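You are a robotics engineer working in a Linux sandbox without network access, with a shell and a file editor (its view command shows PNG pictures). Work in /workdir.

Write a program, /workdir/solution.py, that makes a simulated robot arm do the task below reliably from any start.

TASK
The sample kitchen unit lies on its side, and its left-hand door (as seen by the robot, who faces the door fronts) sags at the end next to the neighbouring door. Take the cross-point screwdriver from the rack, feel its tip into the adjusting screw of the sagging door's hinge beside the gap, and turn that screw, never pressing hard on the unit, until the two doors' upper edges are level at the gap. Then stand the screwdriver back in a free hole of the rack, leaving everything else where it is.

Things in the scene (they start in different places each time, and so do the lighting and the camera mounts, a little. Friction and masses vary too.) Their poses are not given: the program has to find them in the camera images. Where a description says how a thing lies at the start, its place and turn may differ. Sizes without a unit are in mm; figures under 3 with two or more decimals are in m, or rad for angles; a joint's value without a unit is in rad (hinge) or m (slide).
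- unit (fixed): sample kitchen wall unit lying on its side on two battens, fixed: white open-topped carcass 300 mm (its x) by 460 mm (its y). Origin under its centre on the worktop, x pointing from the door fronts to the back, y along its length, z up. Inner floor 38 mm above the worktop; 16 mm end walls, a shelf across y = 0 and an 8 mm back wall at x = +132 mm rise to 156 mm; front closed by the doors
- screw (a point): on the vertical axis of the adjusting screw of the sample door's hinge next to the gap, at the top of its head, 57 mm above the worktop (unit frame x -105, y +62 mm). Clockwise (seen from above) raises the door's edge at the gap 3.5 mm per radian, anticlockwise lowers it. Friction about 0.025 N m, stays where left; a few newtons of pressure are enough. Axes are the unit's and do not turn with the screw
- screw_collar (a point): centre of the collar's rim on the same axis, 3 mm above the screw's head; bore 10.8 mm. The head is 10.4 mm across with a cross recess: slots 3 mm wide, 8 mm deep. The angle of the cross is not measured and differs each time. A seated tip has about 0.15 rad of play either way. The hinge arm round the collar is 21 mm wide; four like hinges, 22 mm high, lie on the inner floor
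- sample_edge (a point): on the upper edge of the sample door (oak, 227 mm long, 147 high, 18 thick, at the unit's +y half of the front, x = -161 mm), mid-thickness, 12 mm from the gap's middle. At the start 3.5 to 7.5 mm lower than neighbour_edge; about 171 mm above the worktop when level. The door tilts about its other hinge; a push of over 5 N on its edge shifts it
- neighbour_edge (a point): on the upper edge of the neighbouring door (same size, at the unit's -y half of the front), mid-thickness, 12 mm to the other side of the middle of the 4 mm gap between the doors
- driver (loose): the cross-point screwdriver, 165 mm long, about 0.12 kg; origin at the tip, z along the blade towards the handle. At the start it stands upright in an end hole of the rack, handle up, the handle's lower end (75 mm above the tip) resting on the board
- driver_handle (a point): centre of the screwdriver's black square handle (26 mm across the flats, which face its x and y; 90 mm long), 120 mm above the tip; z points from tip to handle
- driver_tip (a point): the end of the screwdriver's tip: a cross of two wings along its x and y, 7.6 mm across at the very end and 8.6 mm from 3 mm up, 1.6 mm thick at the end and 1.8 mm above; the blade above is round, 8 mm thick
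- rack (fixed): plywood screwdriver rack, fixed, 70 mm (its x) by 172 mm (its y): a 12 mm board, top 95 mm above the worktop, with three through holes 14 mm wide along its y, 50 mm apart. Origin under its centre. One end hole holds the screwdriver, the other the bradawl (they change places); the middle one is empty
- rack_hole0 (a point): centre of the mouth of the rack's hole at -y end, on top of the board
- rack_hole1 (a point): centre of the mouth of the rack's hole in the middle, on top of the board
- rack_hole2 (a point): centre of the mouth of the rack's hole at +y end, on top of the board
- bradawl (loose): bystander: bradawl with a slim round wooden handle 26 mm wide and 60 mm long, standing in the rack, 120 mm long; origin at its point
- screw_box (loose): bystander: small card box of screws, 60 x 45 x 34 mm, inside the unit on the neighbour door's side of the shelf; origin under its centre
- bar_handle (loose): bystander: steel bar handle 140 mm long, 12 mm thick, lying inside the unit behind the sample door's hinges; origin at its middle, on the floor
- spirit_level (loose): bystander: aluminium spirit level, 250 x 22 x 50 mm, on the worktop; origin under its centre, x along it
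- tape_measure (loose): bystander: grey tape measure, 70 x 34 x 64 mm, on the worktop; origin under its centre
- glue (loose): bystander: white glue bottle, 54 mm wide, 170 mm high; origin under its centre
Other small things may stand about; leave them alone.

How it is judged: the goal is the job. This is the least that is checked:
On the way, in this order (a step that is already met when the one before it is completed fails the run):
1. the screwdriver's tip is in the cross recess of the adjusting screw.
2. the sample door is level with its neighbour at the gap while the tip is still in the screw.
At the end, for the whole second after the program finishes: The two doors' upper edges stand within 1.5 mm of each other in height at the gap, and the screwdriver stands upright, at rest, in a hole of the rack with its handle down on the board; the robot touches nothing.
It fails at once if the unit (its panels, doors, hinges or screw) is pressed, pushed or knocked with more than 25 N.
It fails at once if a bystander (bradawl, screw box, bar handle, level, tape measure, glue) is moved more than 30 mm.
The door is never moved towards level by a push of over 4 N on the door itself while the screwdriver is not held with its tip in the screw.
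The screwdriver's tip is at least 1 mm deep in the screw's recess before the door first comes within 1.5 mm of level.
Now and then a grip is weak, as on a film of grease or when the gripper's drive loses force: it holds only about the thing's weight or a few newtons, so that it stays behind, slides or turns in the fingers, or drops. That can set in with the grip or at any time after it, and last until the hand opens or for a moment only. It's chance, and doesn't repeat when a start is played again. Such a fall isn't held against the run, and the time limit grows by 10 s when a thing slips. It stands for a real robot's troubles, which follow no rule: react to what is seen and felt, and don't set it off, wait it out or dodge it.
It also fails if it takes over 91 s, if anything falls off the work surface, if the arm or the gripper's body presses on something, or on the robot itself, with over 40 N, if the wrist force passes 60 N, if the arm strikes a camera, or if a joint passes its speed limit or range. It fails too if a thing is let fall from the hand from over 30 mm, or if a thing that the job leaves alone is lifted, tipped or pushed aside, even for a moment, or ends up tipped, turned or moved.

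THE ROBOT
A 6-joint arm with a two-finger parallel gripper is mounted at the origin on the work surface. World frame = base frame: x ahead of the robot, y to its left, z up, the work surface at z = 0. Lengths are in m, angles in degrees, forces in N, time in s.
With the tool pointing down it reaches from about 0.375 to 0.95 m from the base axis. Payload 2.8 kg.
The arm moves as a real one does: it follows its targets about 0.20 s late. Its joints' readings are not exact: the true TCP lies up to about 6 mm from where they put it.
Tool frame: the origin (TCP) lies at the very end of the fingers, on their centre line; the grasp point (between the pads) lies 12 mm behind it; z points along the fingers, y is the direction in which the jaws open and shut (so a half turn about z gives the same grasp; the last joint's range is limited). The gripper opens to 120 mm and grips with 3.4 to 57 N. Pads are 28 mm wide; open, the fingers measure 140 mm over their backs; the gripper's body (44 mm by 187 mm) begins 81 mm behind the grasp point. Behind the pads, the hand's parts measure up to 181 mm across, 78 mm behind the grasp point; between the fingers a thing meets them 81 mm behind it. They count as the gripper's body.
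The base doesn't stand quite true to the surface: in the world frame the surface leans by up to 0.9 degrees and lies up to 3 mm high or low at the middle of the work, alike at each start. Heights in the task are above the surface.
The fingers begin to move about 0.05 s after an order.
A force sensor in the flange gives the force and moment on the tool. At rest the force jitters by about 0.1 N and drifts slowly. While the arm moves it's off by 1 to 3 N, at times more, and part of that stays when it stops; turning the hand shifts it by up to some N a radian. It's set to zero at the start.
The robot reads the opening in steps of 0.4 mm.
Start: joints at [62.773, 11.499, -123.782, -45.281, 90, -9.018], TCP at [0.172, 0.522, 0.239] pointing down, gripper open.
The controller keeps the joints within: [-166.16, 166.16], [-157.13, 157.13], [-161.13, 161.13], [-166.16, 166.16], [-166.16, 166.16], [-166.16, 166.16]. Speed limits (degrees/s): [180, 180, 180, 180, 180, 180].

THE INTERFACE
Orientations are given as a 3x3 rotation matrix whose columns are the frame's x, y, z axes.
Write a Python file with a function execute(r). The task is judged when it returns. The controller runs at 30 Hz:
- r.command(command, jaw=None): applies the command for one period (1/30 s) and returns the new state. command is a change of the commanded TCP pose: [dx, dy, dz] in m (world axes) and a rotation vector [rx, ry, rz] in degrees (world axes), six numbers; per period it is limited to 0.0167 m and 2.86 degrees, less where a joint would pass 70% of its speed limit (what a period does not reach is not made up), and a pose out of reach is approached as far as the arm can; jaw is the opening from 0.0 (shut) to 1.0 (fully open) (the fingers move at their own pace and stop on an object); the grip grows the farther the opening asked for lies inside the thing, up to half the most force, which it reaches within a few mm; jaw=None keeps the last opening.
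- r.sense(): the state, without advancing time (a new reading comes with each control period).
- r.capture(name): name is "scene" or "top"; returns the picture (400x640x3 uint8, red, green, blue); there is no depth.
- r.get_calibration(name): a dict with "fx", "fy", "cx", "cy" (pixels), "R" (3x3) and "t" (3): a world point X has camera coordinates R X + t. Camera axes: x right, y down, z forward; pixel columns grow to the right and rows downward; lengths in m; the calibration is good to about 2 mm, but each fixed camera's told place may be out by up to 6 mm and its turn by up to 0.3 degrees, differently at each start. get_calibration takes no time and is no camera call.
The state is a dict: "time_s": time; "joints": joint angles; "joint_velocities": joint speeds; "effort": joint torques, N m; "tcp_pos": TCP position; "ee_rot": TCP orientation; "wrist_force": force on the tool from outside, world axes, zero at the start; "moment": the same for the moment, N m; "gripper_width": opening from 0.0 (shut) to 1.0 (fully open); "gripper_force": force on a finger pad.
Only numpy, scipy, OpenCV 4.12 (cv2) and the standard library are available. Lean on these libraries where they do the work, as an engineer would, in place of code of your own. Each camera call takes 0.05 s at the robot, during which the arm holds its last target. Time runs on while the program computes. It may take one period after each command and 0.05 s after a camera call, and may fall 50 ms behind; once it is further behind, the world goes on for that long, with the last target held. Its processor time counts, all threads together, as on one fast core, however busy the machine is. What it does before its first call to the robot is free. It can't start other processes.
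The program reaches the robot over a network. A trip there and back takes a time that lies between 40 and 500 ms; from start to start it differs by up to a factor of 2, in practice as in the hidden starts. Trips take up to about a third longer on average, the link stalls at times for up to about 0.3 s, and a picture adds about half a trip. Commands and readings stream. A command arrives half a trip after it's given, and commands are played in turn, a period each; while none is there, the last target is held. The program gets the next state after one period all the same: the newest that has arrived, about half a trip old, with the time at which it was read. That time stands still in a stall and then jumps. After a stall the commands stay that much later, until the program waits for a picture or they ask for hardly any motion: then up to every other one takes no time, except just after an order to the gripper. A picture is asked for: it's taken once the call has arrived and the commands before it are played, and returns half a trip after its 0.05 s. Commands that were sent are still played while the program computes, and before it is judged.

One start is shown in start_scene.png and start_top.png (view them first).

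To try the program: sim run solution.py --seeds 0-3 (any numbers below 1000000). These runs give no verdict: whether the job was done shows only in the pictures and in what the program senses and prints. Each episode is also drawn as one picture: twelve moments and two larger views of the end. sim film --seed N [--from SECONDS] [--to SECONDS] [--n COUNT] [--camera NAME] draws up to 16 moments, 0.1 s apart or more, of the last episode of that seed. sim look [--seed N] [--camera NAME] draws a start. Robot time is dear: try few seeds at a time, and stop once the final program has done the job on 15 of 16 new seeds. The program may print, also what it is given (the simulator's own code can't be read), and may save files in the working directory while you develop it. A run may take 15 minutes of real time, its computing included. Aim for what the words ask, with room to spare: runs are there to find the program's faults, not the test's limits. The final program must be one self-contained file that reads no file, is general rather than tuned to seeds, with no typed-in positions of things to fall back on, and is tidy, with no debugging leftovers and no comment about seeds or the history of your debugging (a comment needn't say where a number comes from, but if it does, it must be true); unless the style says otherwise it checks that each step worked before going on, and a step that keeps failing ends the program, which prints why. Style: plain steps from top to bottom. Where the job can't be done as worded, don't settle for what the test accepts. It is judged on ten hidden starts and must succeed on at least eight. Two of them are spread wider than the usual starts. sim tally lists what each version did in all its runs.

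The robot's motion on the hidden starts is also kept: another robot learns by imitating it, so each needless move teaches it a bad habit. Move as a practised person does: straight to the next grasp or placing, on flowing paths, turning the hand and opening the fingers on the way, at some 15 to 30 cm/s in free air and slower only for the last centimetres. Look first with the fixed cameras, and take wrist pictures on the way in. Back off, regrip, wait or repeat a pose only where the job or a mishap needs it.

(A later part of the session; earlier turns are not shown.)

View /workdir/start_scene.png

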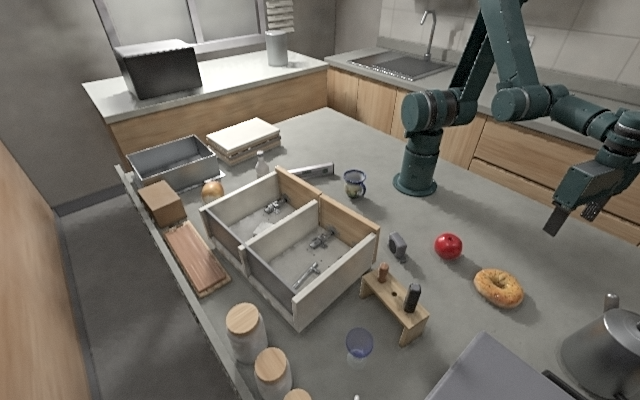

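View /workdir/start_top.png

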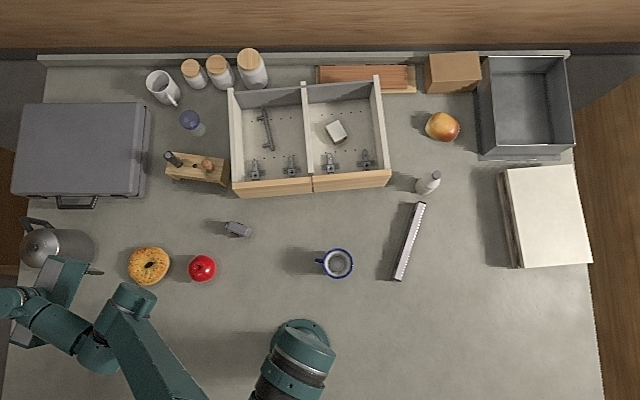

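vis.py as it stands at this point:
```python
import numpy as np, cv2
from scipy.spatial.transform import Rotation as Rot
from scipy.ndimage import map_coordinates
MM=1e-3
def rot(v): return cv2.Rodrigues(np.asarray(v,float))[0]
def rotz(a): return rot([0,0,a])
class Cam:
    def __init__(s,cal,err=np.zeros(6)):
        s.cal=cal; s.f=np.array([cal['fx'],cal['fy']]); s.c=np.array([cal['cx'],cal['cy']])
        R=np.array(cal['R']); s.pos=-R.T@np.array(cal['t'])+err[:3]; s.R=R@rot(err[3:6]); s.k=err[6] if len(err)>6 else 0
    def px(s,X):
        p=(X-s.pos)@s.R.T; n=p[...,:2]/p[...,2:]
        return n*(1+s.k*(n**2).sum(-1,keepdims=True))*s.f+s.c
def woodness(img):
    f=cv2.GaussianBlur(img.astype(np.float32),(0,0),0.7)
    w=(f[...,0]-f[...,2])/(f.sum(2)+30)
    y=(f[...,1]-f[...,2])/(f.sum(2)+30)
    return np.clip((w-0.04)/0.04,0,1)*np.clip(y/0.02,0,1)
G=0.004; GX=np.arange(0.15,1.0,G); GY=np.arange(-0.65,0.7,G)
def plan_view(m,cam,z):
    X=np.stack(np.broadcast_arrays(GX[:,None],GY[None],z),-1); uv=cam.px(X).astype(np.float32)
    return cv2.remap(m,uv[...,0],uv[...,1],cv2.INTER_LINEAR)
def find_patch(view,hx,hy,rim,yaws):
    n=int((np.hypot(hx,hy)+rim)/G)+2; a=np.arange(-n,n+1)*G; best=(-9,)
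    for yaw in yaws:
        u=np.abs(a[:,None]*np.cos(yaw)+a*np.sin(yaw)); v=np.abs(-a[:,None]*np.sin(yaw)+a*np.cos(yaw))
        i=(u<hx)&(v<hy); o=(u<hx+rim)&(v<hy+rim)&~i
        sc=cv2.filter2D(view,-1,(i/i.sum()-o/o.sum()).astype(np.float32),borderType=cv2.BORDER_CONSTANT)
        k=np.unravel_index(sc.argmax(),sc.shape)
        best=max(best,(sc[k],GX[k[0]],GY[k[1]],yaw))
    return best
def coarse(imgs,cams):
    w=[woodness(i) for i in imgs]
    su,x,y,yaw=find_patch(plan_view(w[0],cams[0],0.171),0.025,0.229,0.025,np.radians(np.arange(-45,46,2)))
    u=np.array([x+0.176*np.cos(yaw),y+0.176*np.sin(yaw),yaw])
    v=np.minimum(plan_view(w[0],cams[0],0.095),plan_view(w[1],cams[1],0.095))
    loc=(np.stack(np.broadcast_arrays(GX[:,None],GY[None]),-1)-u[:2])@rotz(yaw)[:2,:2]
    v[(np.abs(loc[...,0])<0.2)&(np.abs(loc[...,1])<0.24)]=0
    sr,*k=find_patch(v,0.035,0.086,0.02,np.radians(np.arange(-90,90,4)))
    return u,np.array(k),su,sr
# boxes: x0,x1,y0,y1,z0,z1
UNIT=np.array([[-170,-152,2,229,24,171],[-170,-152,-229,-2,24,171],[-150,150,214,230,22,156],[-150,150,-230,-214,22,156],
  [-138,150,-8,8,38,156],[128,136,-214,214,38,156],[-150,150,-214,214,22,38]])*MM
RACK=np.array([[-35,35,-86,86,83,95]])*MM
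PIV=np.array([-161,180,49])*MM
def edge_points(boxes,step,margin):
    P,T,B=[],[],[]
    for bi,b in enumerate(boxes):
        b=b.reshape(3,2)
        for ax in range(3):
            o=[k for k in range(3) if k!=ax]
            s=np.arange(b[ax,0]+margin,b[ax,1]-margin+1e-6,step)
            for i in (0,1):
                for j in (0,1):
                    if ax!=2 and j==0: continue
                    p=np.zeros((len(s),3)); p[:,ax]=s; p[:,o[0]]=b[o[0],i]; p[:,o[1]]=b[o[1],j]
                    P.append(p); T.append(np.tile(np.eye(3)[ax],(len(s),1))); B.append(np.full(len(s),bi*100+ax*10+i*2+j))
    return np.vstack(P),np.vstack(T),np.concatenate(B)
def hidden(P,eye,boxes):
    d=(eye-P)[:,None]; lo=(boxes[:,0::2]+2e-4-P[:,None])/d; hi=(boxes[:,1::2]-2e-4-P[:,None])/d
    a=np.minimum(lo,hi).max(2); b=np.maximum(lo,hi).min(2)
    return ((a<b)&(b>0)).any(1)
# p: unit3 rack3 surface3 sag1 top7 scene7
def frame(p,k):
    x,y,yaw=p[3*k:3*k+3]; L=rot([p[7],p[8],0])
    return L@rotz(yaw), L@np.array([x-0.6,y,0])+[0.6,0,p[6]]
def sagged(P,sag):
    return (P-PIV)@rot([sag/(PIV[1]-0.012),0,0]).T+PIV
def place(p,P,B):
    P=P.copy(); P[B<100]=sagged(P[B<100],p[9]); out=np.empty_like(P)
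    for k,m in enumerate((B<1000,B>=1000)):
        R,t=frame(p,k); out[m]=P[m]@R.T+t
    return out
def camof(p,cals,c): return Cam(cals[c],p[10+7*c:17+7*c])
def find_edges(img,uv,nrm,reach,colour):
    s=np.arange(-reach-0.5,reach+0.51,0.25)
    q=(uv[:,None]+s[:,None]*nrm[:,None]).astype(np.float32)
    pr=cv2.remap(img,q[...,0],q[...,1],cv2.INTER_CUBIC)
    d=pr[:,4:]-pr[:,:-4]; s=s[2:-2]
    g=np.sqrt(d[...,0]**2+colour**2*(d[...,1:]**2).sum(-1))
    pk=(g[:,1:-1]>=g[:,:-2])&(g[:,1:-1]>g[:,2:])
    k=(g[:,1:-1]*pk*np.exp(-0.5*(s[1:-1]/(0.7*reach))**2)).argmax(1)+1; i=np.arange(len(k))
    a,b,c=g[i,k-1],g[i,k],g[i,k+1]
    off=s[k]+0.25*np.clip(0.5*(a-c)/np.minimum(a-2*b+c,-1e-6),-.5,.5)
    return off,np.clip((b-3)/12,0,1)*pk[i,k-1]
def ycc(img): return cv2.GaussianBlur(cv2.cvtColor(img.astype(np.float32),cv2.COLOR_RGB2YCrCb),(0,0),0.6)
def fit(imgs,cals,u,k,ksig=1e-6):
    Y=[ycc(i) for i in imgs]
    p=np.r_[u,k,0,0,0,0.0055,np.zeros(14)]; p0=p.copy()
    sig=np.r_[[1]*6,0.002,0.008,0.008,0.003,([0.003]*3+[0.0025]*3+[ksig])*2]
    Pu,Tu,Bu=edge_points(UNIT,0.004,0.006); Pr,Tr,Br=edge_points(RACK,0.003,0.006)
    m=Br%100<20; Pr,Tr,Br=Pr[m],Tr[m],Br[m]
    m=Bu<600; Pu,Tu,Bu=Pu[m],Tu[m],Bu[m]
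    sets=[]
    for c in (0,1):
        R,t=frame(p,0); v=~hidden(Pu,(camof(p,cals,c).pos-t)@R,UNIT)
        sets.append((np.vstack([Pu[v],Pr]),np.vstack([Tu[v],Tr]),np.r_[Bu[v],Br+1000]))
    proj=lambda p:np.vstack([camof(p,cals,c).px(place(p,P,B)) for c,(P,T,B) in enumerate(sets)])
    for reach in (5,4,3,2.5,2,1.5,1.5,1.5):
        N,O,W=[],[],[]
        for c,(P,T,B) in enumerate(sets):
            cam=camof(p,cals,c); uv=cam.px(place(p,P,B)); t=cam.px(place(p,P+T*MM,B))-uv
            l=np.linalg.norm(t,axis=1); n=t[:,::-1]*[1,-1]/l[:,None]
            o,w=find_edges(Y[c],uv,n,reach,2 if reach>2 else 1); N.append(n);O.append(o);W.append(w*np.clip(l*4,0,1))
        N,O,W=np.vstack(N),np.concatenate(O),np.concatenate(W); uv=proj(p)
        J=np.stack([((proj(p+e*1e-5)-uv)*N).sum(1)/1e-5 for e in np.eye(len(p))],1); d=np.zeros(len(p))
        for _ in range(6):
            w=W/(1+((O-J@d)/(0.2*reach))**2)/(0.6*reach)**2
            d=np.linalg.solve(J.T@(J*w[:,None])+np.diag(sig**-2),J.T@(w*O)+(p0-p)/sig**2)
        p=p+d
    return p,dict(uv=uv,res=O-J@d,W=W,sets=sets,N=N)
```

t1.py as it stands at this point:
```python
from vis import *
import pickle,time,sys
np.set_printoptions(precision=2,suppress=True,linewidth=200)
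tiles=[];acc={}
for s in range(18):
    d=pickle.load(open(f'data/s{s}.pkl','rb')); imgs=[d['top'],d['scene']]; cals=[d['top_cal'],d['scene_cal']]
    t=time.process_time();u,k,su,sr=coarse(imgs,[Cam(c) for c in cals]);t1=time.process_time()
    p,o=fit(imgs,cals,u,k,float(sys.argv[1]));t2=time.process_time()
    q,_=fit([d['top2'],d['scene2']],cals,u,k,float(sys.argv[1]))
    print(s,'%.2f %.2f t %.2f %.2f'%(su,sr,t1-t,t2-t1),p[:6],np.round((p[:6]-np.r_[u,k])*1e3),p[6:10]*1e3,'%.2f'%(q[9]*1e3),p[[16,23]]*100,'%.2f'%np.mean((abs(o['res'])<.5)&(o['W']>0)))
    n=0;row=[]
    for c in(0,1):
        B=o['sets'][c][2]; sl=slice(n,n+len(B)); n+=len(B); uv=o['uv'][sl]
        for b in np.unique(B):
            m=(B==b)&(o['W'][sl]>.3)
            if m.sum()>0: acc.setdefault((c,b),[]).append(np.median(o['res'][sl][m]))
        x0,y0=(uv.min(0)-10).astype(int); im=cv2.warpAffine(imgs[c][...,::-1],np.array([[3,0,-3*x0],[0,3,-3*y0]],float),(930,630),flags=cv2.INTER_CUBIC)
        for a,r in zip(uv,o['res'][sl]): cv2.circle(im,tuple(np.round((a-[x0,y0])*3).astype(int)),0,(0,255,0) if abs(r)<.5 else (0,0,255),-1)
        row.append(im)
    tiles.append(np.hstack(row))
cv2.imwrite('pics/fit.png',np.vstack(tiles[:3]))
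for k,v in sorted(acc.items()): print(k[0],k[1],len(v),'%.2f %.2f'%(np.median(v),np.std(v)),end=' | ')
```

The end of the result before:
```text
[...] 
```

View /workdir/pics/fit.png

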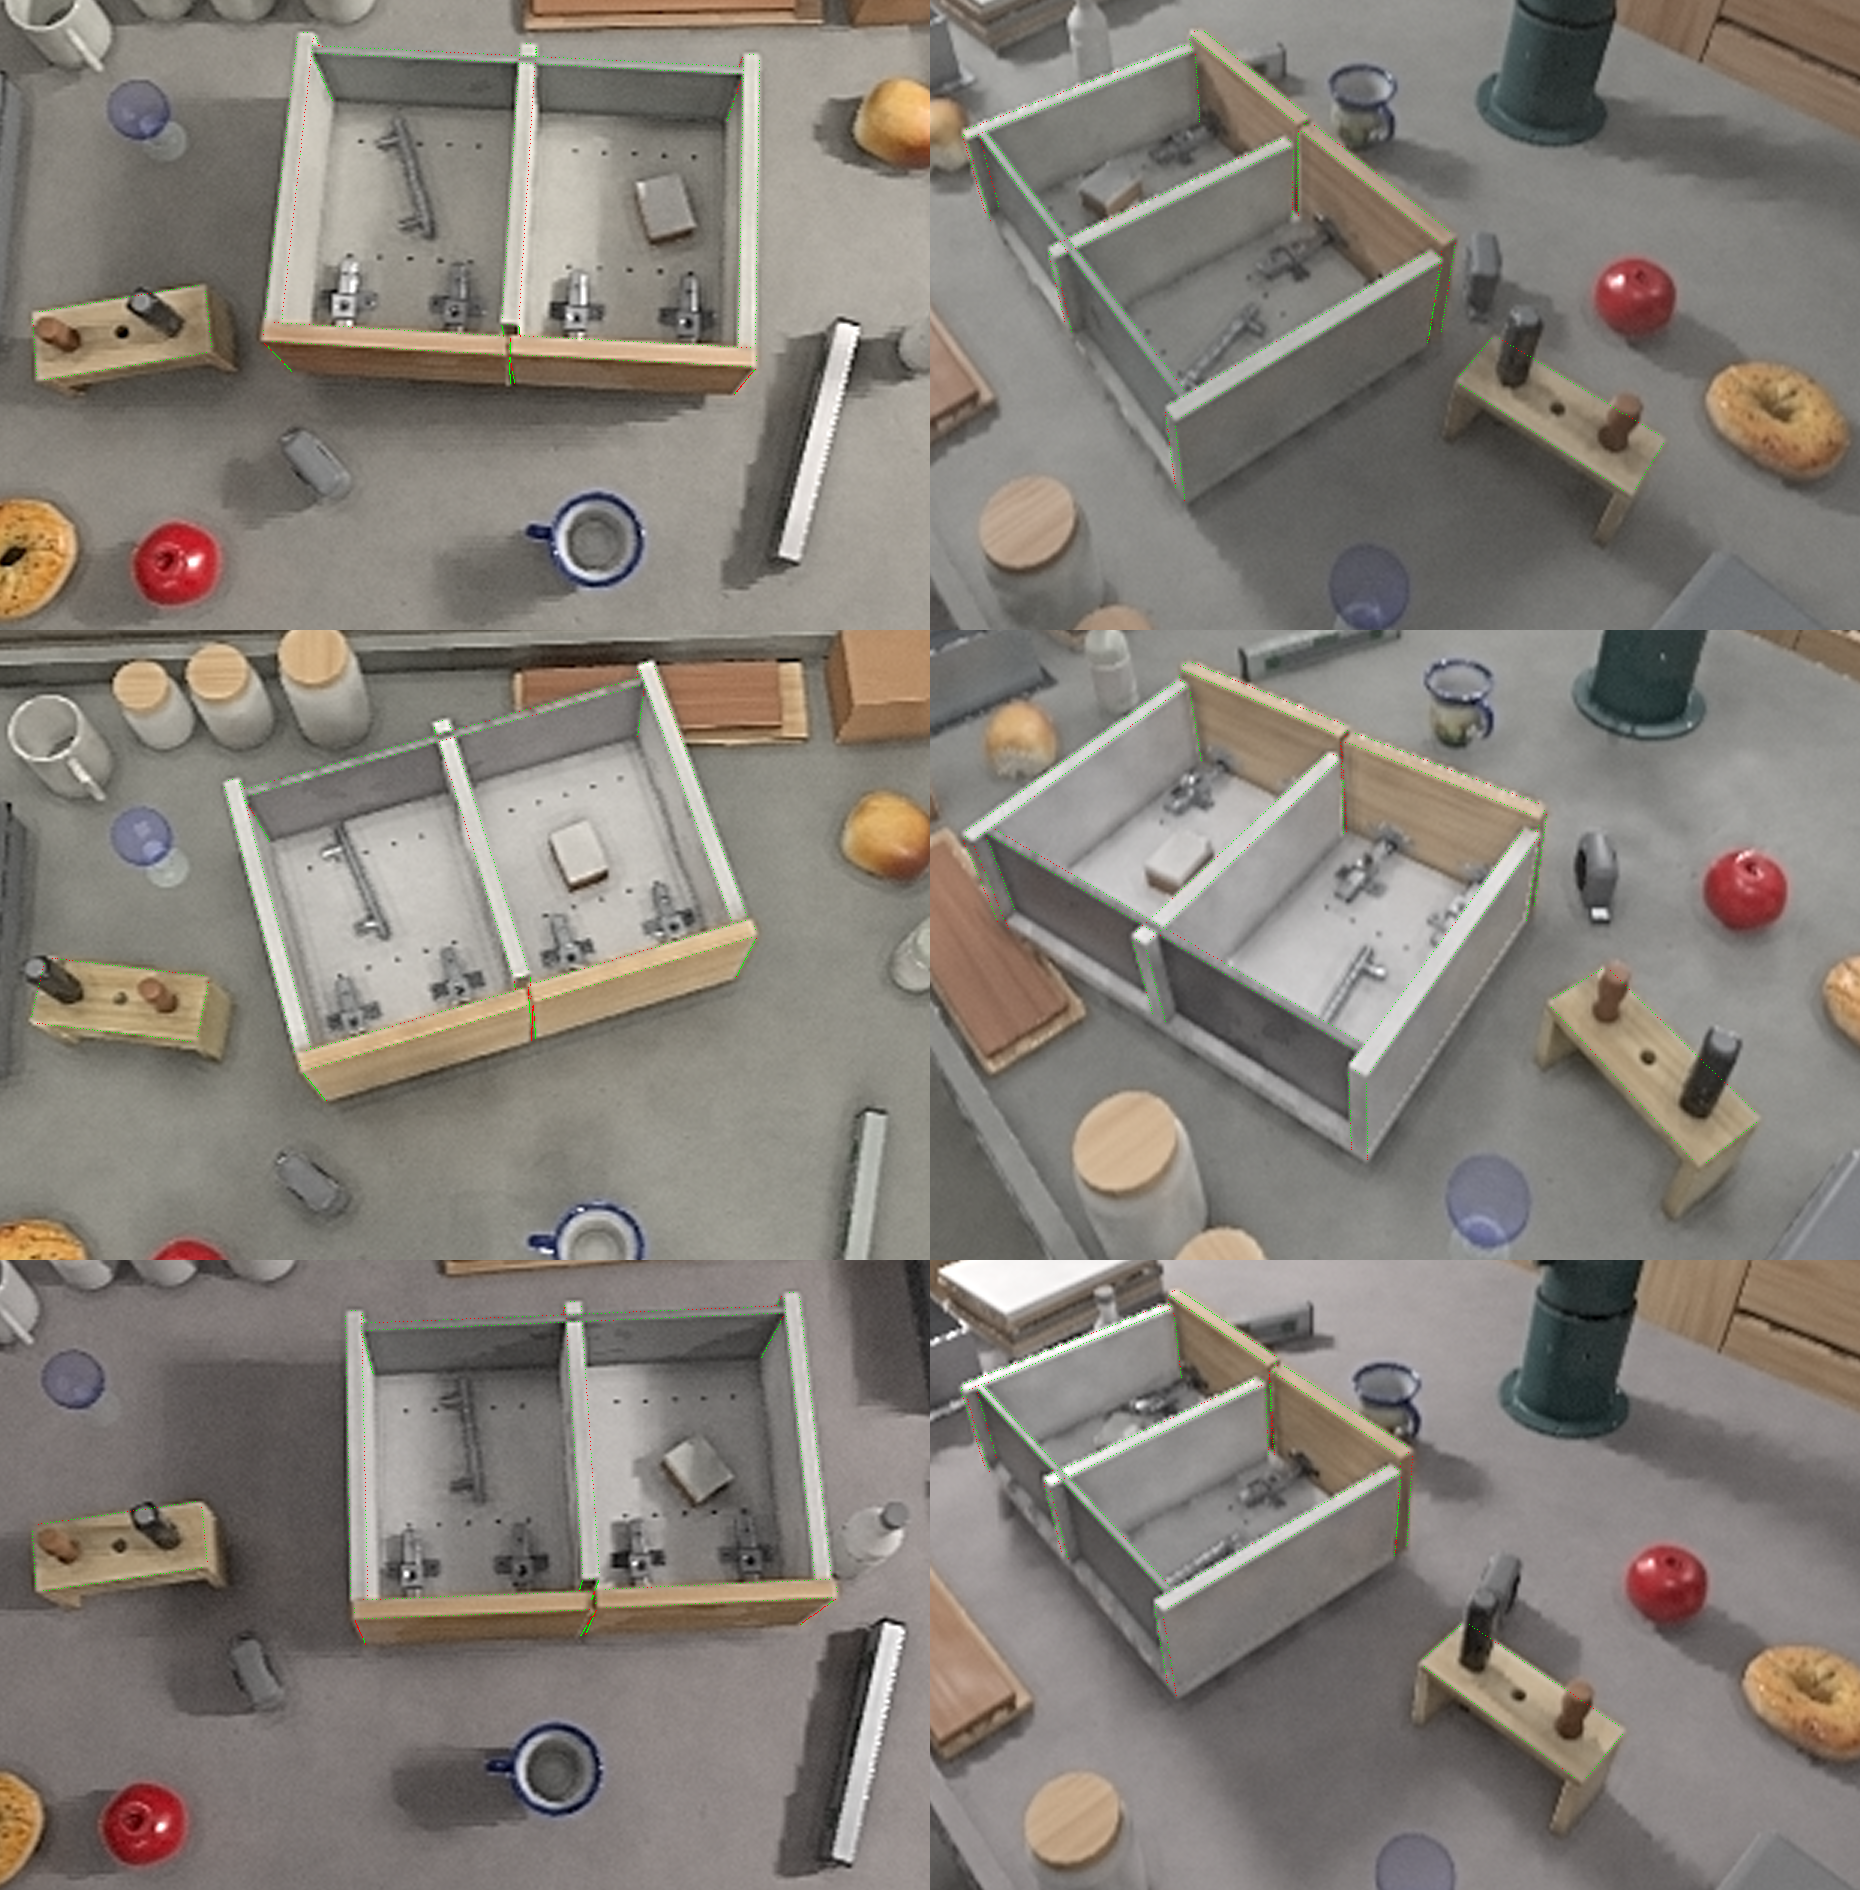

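```bash
cd /workdir; python3 - <<'E'
import re
s=open('vis.py').read()
s=s.replace("find_patch(plan_view(w[0],cams[0],0.171),0.025","find_patch(plan_view(w[0],cams[0],0.171)*cv2.dilate(plan_view(w[1],cams[1],0.14),np.ones((9,9))),0.025")
open('vis.py','w').write(s)
E
cat > t2.py <<'E'
from vis import *
import pickle
T=[]
for s in range(18):
    d=pickle.load(open(f'data/s{s}.pkl','rb')); imgs=[d['top'],d['scene']]; cals=[d['top_cal'],d['scene_cal']]
    u,k,su,sr=coarse(imgs,[Cam(c) for c in cals]); p,o=fit(imgs,cals,u,k); R,t=frame(p,1)
    cam=camof(p,cals,1); v=[]
    for e in(-1,1):
        uv=cam.px(np.array([[0,.05*e,z] for z in np.arange(.11,.17,.005)])@R.T+t).round().astype(int); v.append(imgs[1][uv[:,1],uv[:,0],0].mean())
    e=(-1,1)[np.argmin(v)]; print(s,su,p[:6].round(3),np.round(v))
    row=[]
    for c in(0,1):
        x,y=camof(p,cals,c).px(R@[0,.05*e,.14]+t)
        im=cv2.warpAffine(imgs[c][...,::-1],np.array([[8,0,150-8*x],[0,8,160-8*y]]),(300,320),flags=cv2.INTER_CUBIC)
        row.append((255*(im/255)**.7).astype(np.uint8))
    T.append(np.hstack(row))
cv2.imwrite('pics/h.png',np.vstack([np.hstack(T[i:i+3]) for i in range(0,18,3)]))
E
python3 t2.py
```

View /workdir/pics/h.png

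```text
0 0.82520545 [ 0.593 -0.046 -0.077  0.471  0.35   0.146] [ 52. 108.]
1 0.8388171 [ 0.65  -0.01   0.26   0.528  0.367 -0.16 ] [129.  50.]
2 0.8764372 [ 0.57  -0.166 -0.047  0.523  0.306  0.057] [ 34. 118.]
3 0.8762498 [ 0.602 -0.084  0.131  0.577  0.33  -0.129] [118.  39.]
4 0.83525145 [ 0.621 -0.082 -0.053  0.514  0.317  0.016] [ 50. 118.]
5 0.81980795 [ 0.66  -0.094  0.021  0.496  0.279  0.166] [ 40. 113.]
6 0.83152425 [ 0.64  -0.187  0.059  0.41   0.293 -0.127] [ 52. 125.]
7 0.77802145 [ 0.642 -0.082  0.002  0.361  0.39  -0.011] [100.  45.]
8 0.86393857 [ 0.597 -0.026  0.201  0.469  0.357 -0.011] [ 52. 112.]
9 0.74592966 [ 0.674 -0.072  0.2    0.598  0.287 -0.019] [117.  41.]
10 0.84808683 [ 0.649 -0.047 -0.029  0.508  0.369  0.156] [124.  53.]
11 0.8737772 [ 0.58  -0.155 -0.068  0.425  0.337  0.042] [ 46. 114.]
12 0.7799007 [ 0.604 -0.103 -0.018  0.623  0.246  0.12 ] [ 53. 122.]
13 0.84221685 [ 0.657 -0.142  0.013  0.504  0.251  0.168] [ 37. 114.]
14 0.83163613 [ 0.669 -0.063  0.232  0.502  0.271  0.028] [ 69. 119.]
15 0.86563045 [ 0.625  0.027 -0.065  0.417  0.388  0.16 ] [ 40. 117.]
16 0.85941446 [ 0.567 -0.133  0.044  0.494  0.339  0.107] [ 43. 129.]
17 0.83960605 [ 0.593 -0.119  0.053  0.594  0.259 -0.166] [ 42. 107.]
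```

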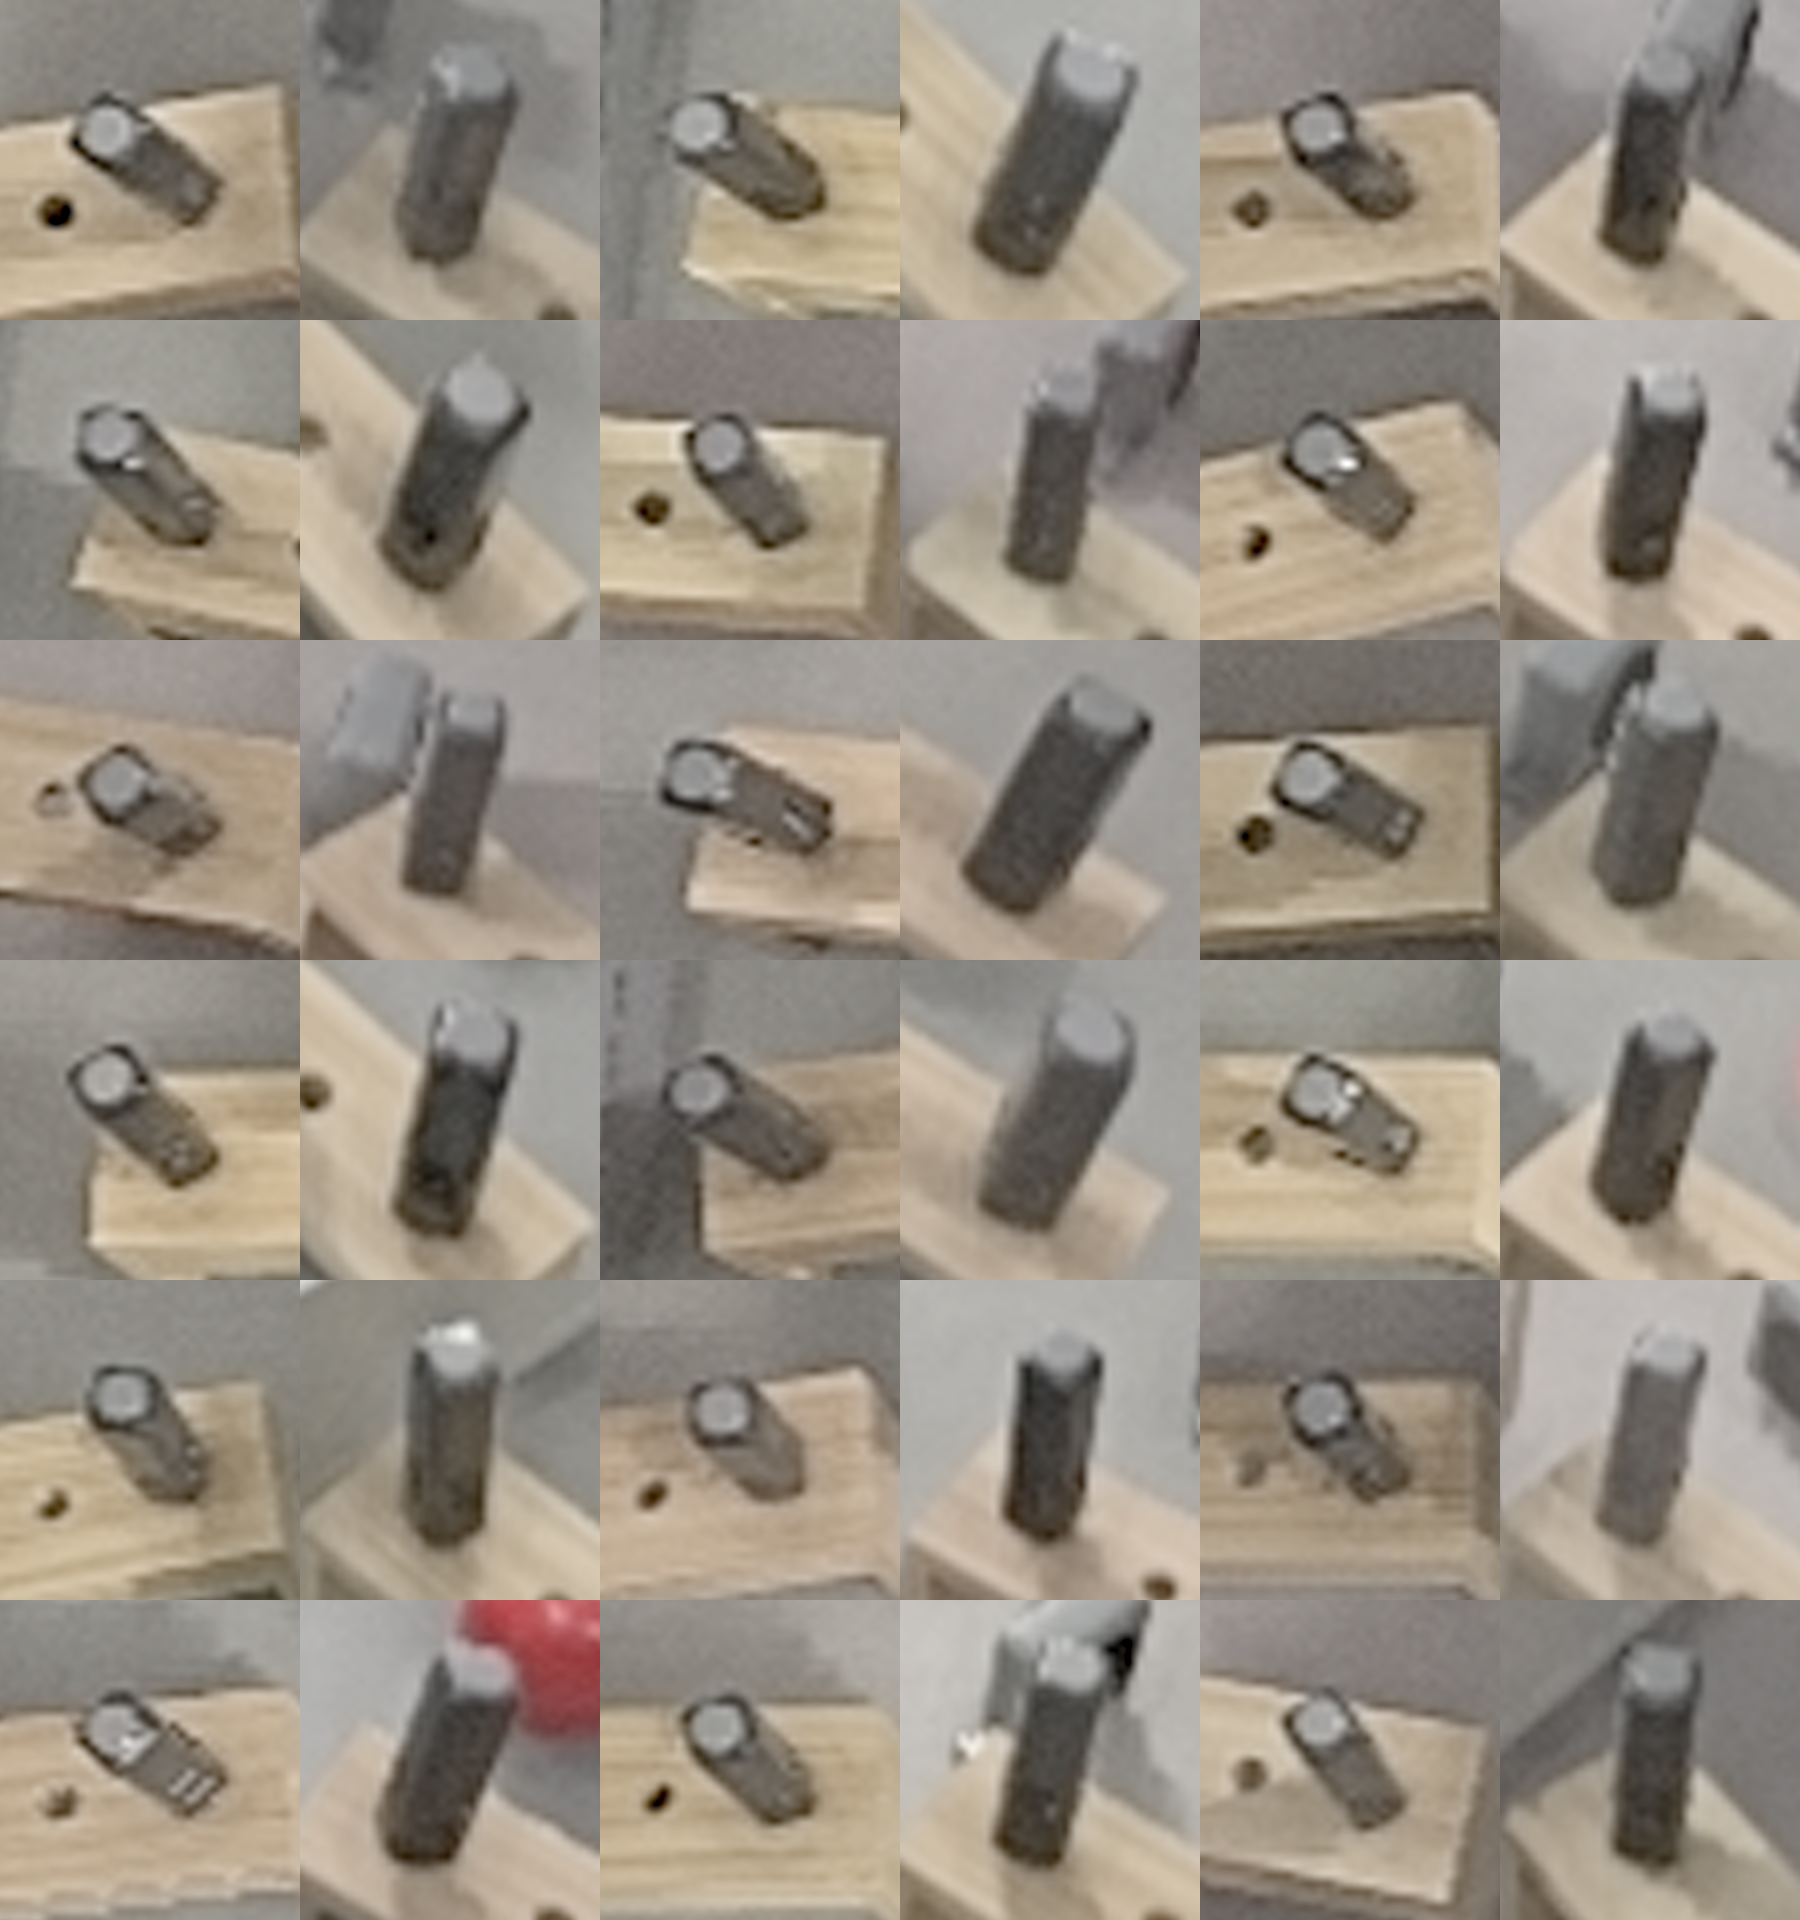

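```bash
cd /workdir; cat >> vis.py <<'E'
def handle_ring(half=0.013,rad=0.005):
    a=np.radians(np.arange(0,91,30))
    q=np.c_[half-rad+rad*np.cos(a),half-rad+rad*np.sin(a),0*a]
    return np.vstack([q@rotz(k*np.pi/2).T for k in range(4)])
def outline(uv,n=60):
    h=cv2.convexHull(uv.astype(np.float32))[:,0]; h=np.vstack([h,h[:1]]); d=np.diff(h,axis=0); l=np.hypot(*d.T)
    s=np.r_[0,l.cumsum()]; q=(np.arange(n)+.5)/n*s[-1]; k=np.searchsorted(s,q)-1; t=d[k]/l[k,None]
    return h[k]+t*(q-s[k])[:,None], t[:,::-1]*[1,-1]
def sample(img,uv):
    uv=uv.astype(np.float32); return cv2.remap(img,uv[...,0],uv[...,1],cv2.INTER_CUBIC)
def find_handle(imgs,cams,R,t):
    g=[np.log(cv2.GaussianBlur(i[...,0].astype(np.float32),(0,0),0.6)+20) for i in imgs]
    v=[sample(g[1],cams[1].px(np.array([[[0,.05*e,z] for z in np.arange(.11,.15,.005)]])@R.T+t)).mean() for e in(-1,1)]
    e=(-1,1)[np.argmin(v)]; ring=handle_ring(); a=np.arange(-3,3.1,.5)*MM
    sh=np.array([[x,y,0] for x in a for y in a]); out=[]
    for yaw in np.radians(np.arange(0,90,3)):
        P=np.vstack([ring@rotz(yaw).T+[0,.05*e,z] for z in(.097,.183)])@R.T+t; sc=0
        for c in(0,1):
            uv,n=outline(cams[c].px(P)); d=cams[c].px(P.mean(0)+sh@R.T)-cams[c].px(P.mean(0))
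            x=sample(g[c],uv+.6*n+d[:,None])-sample(g[c],uv-.6*n+d[:,None])
            sc=sc+x.mean(1)
        out.append((sc.max(),yaw,sc.argmax()))
    s,yaw,k=max(out)
    return e,R@(sh[k]+[0,.05*e,.095])+t,yaw+np.arctan2(R[1,0],R[0,0]),s,min(out)[0],sh[k]
def scene(imgs,cals):
    u,k,su,sr=coarse(imgs,[Cam(c) for c in cals]); p,o=fit(imgs,cals,u,k)
    cams=[camof(p,cals,c) for c in(0,1)]
    return p,cams,find_handle(imgs,cams,*frame(p,1))
E
cat > t3.py <<'E'
from vis import *
import pickle
for s in range(18):
    d=pickle.load(open(f'data/s{s}.pkl','rb')); cals=[d['top_cal'],d['scene_cal']]
    for x in('','2'):
        p,cams,h=scene([d['top'+x],d['scene'+x]],cals); print(s,h[0],'yaw %.0f rel %.0f  %.2f %.2f'%(np.degrees(h[2]),np.degrees(h[2]-p[5]),h[3],h[4]),h[5]*1e3,end='   ')
    print()
E
python3 t3.py
cat > arm.py <<'E'
import pickle
def down(yaw): return rotz(yaw)@np.diag([1.,-1,-1])
class Arm:
    def __init__(s,r):
        s.r=r; s.s=r.sense(); s.p=np.array([0.172,0.522,0.239]); s.R=down(np.radians(62.773+9.018)); s.log=[]; s.pics=[]; s.tag=''
    def step(s,p,R=None,jaw=None):
        R=s.R if R is None else R
        s.s=s.r.command(np.r_[p-s.p,Rot.from_matrix(R@s.R.T).as_rotvec(degrees=True)],jaw); s.p=np.array(p); s.R=R
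        s.log.append(dict(s.s,cp=s.p,cR=R,tag=s.tag))
    def move(s,p,R=None,T=1,jaw=None):
        p0,R0=s.p,s.R; v=Rot.from_matrix((R0 if R is None else R)@R0.T).as_rotvec(); n=int(T*30)
        for i in range(1,n+1):
            u=i/n; u=u**3*(10-15*u+6*u*u); s.step(p0+(p-p0)*u,rot(v*u)@R0,jaw if i==1 else None)
    def wait(s,T,jaw=None): s.move(s.p,None,T,jaw)
    def pic(s,names=('top','scene')):
        s.pics.append(dict({n:s.r.capture(n) for n in names},s=s.r.sense(),tag=s.tag)); return [s.pics[-1][n] for n in names]
    def save(s,name,**k):
        cals=[s.r.get_calibration(n) for n in('top','scene')]; key=int(abs(cals[0]["t"][0])*1e7)%100000; print('key',key)
        pickle.dump(dict(k,log=s.log,pics=s.pics,cals=cals),open(f'data/{name}_{key}.pkl','wb'))
E
cat > e1m.py <<'E'
def execute(r):
    a=Arm(r); Z=np.array([0,0,1.]); cals=[r.get_calibration(n) for n in('top','scene')]
    p,cams,h=scene(a.pic(),cals); U,ut=frame(p,0)
    a.tag='start';a.wait(1)
    yaw=h[2]%(np.pi/2)+np.pi/2; g=h[1]+Z*0.055
    a.tag='hover';a.move(g+Z*.08,down(yaw),2.5,jaw=.55); a.wait(1.5); a.pic()
    a.tag='down';a.move(g,None,1); a.wait(1); a.pic()
    a.tag='close';a.wait(1.5,jaw=0); a.pic()
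    a.tag='lift';a.move(g+Z*.19,None,1.5); a.wait(1); a.pic()
    sc=U@[-.105,.062,.06]+ut
    a.tag='carry';a.move(np.r_[sc[:2],a.p[2]],down(np.radians(130)),2); a.wait(1); a.pic()
    a.tag='above';a.move(sc+Z*.13,None,1.5); a.wait(1); a.pic()
    for y in(85,40,-50):
        a.tag='y%d'%y;a.move(a.p,down(np.radians(y)),1.5); a.wait(1); a.pic()
    a.tag='y130';a.move(a.p,down(np.radians(130)),4.2); a.wait(1)
    for d in([1,0,0],[-1,0,0],[0,1,0],[0,-1,0]):
        a.tag='creep%s'%d
        for i in range(40): a.step(a.p+np.array(d)*.004/30)
    a.wait(1)
    a.tag='touch'; f0=a.s['wrist_force'][2]
    for i in range(300):
        a.step(a.p-Z*.004/30)
        if a.s['wrist_force'][2]-f0>4: break
    a.tag='hold';a.wait(2); a.pic()
    a.tag='up';a.move(a.p+Z*.01);a.wait(.5)
    a.save('e1',p=p,h=h)
E
cat vis.py arm.py e1m.py > e1.py; sim run e1.py --seeds 0
```

```text
0 -1 yaw 50 rel 42  0.49 0.34 [-1.5 -0.5  0. ]   0 -1 yaw 50 rel 42  0.49 0.34 [-1.5 -0.5  0. ]   
1 1 yaw 12 rel 21  0.50 0.41 [1.  0.5 0. ]   1 1 yaw 12 rel 21  0.50 0.41 [1.5 1.  0. ]   
2 -1 yaw 33 rel 30  0.57 0.34 [-0.5 -0.5  0. ]   2 -1 yaw 33 rel 30  0.57 0.34 [-0.5 -0.5  0. ]   
3 1 yaw 23 rel 30  0.55 0.40 [0.  0.5 0. ]   3 1 yaw 23 rel 30  0.55 0.41 [0.  0.5 0. ]   
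4 -1 yaw 34 rel 33  0.50 0.33 [-2.5 -0.5  0. ]   4 -1 yaw 34 rel 33  0.50 0.33 [-2.  -0.5  0. ]   
5 -1 yaw 36 rel 27  0.70 0.43 [ 0.  -0.5  0. ]   5 -1 yaw 39 rel 30  0.70 0.44 [-0.5 -1.   0. ]   
6 -1 yaw 29 rel 36  0.44 0.37 [-3. -1.  0.]   6 -1 yaw 29 rel 36  0.44 0.36 [-2.5 -1.   0. ]   
7 1 yaw 5 rel 6  0.60 0.41 [-1.5  1.   0. ]   7 1 yaw 5 rel 6  0.60 0.41 [-1.5  1.   0. ]   
8 -1 yaw 53 rel 54  0.47 0.31 [-2.5 -2.   0. ]   8 -1 yaw 56 rel 57  0.48 0.31 [-2.5 -2.   0. ]   
9 1 yaw 29 rel 30  0.58 0.38 [0.5 1.  0. ]   9 1 yaw 29 rel 30  0.58 0.38 [0.5 1.  0. ]   
10 1 yaw 15 rel 6  0.44 0.39 [-0.5  0.5  0. ]   10 1 yaw 15 rel 6  0.44 0.40 [-1.   0.5  0. ]   
11 -1 yaw 41 rel 39  0.65 0.52 [-0.5 -1.   0. ]   11 -1 yaw 38 rel 36  0.65 0.52 [-0.5 -0.5  0. ]   
12 -1 yaw 49 rel 42  0.52 0.41 [1. 0. 0.]   12 -1 yaw 49 rel 42  0.52 0.41 [1. 0. 0.]   
13 -1 yaw 31 rel 21  0.70 0.51 [-0.5  0.5  0. ]   13 -1 yaw 28 rel 18  0.70 0.51 [-0.5  0.5  0. ]   
14 -1 yaw 35 rel 33  0.53 0.32 [1. 0. 0.]   14 -1 yaw 35 rel 33  0.52 0.32 [0.5 0.  0. ]   
15 -1 yaw 57 rel 48  0.49 0.41 [ 0.5 -3.   0. ]   15 -1 yaw 30 rel 21  0.48 0.40 [ 0.  -1.5  0. ]   
16 -1 yaw 27 rel 21  0.46 0.31 [-1.5 -1.   0. ]   16 -1 yaw 27 rel 21  0.45 0.31 [-1.  -1.5  0. ]   
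17 -1 yaw 38 rel 48  0.47 0.30 [-2.5 -1.   0. ]   17 -1 yaw 38 rel 48  0.47 0.30 [-2.5 -1.   0. ]   
seed 0: ran (47.78 s, 0.62 s of it while the program computed)
  peaks (forces smoothed over 0.04 s; joint_speed as a share of its limit): {'wrist_N': 4.11, 'joint_speed': 0.48}
  printed:
    key 88595
seed 0 drawn, picture: /workdir/pics/film_19_0.png
1 run
```

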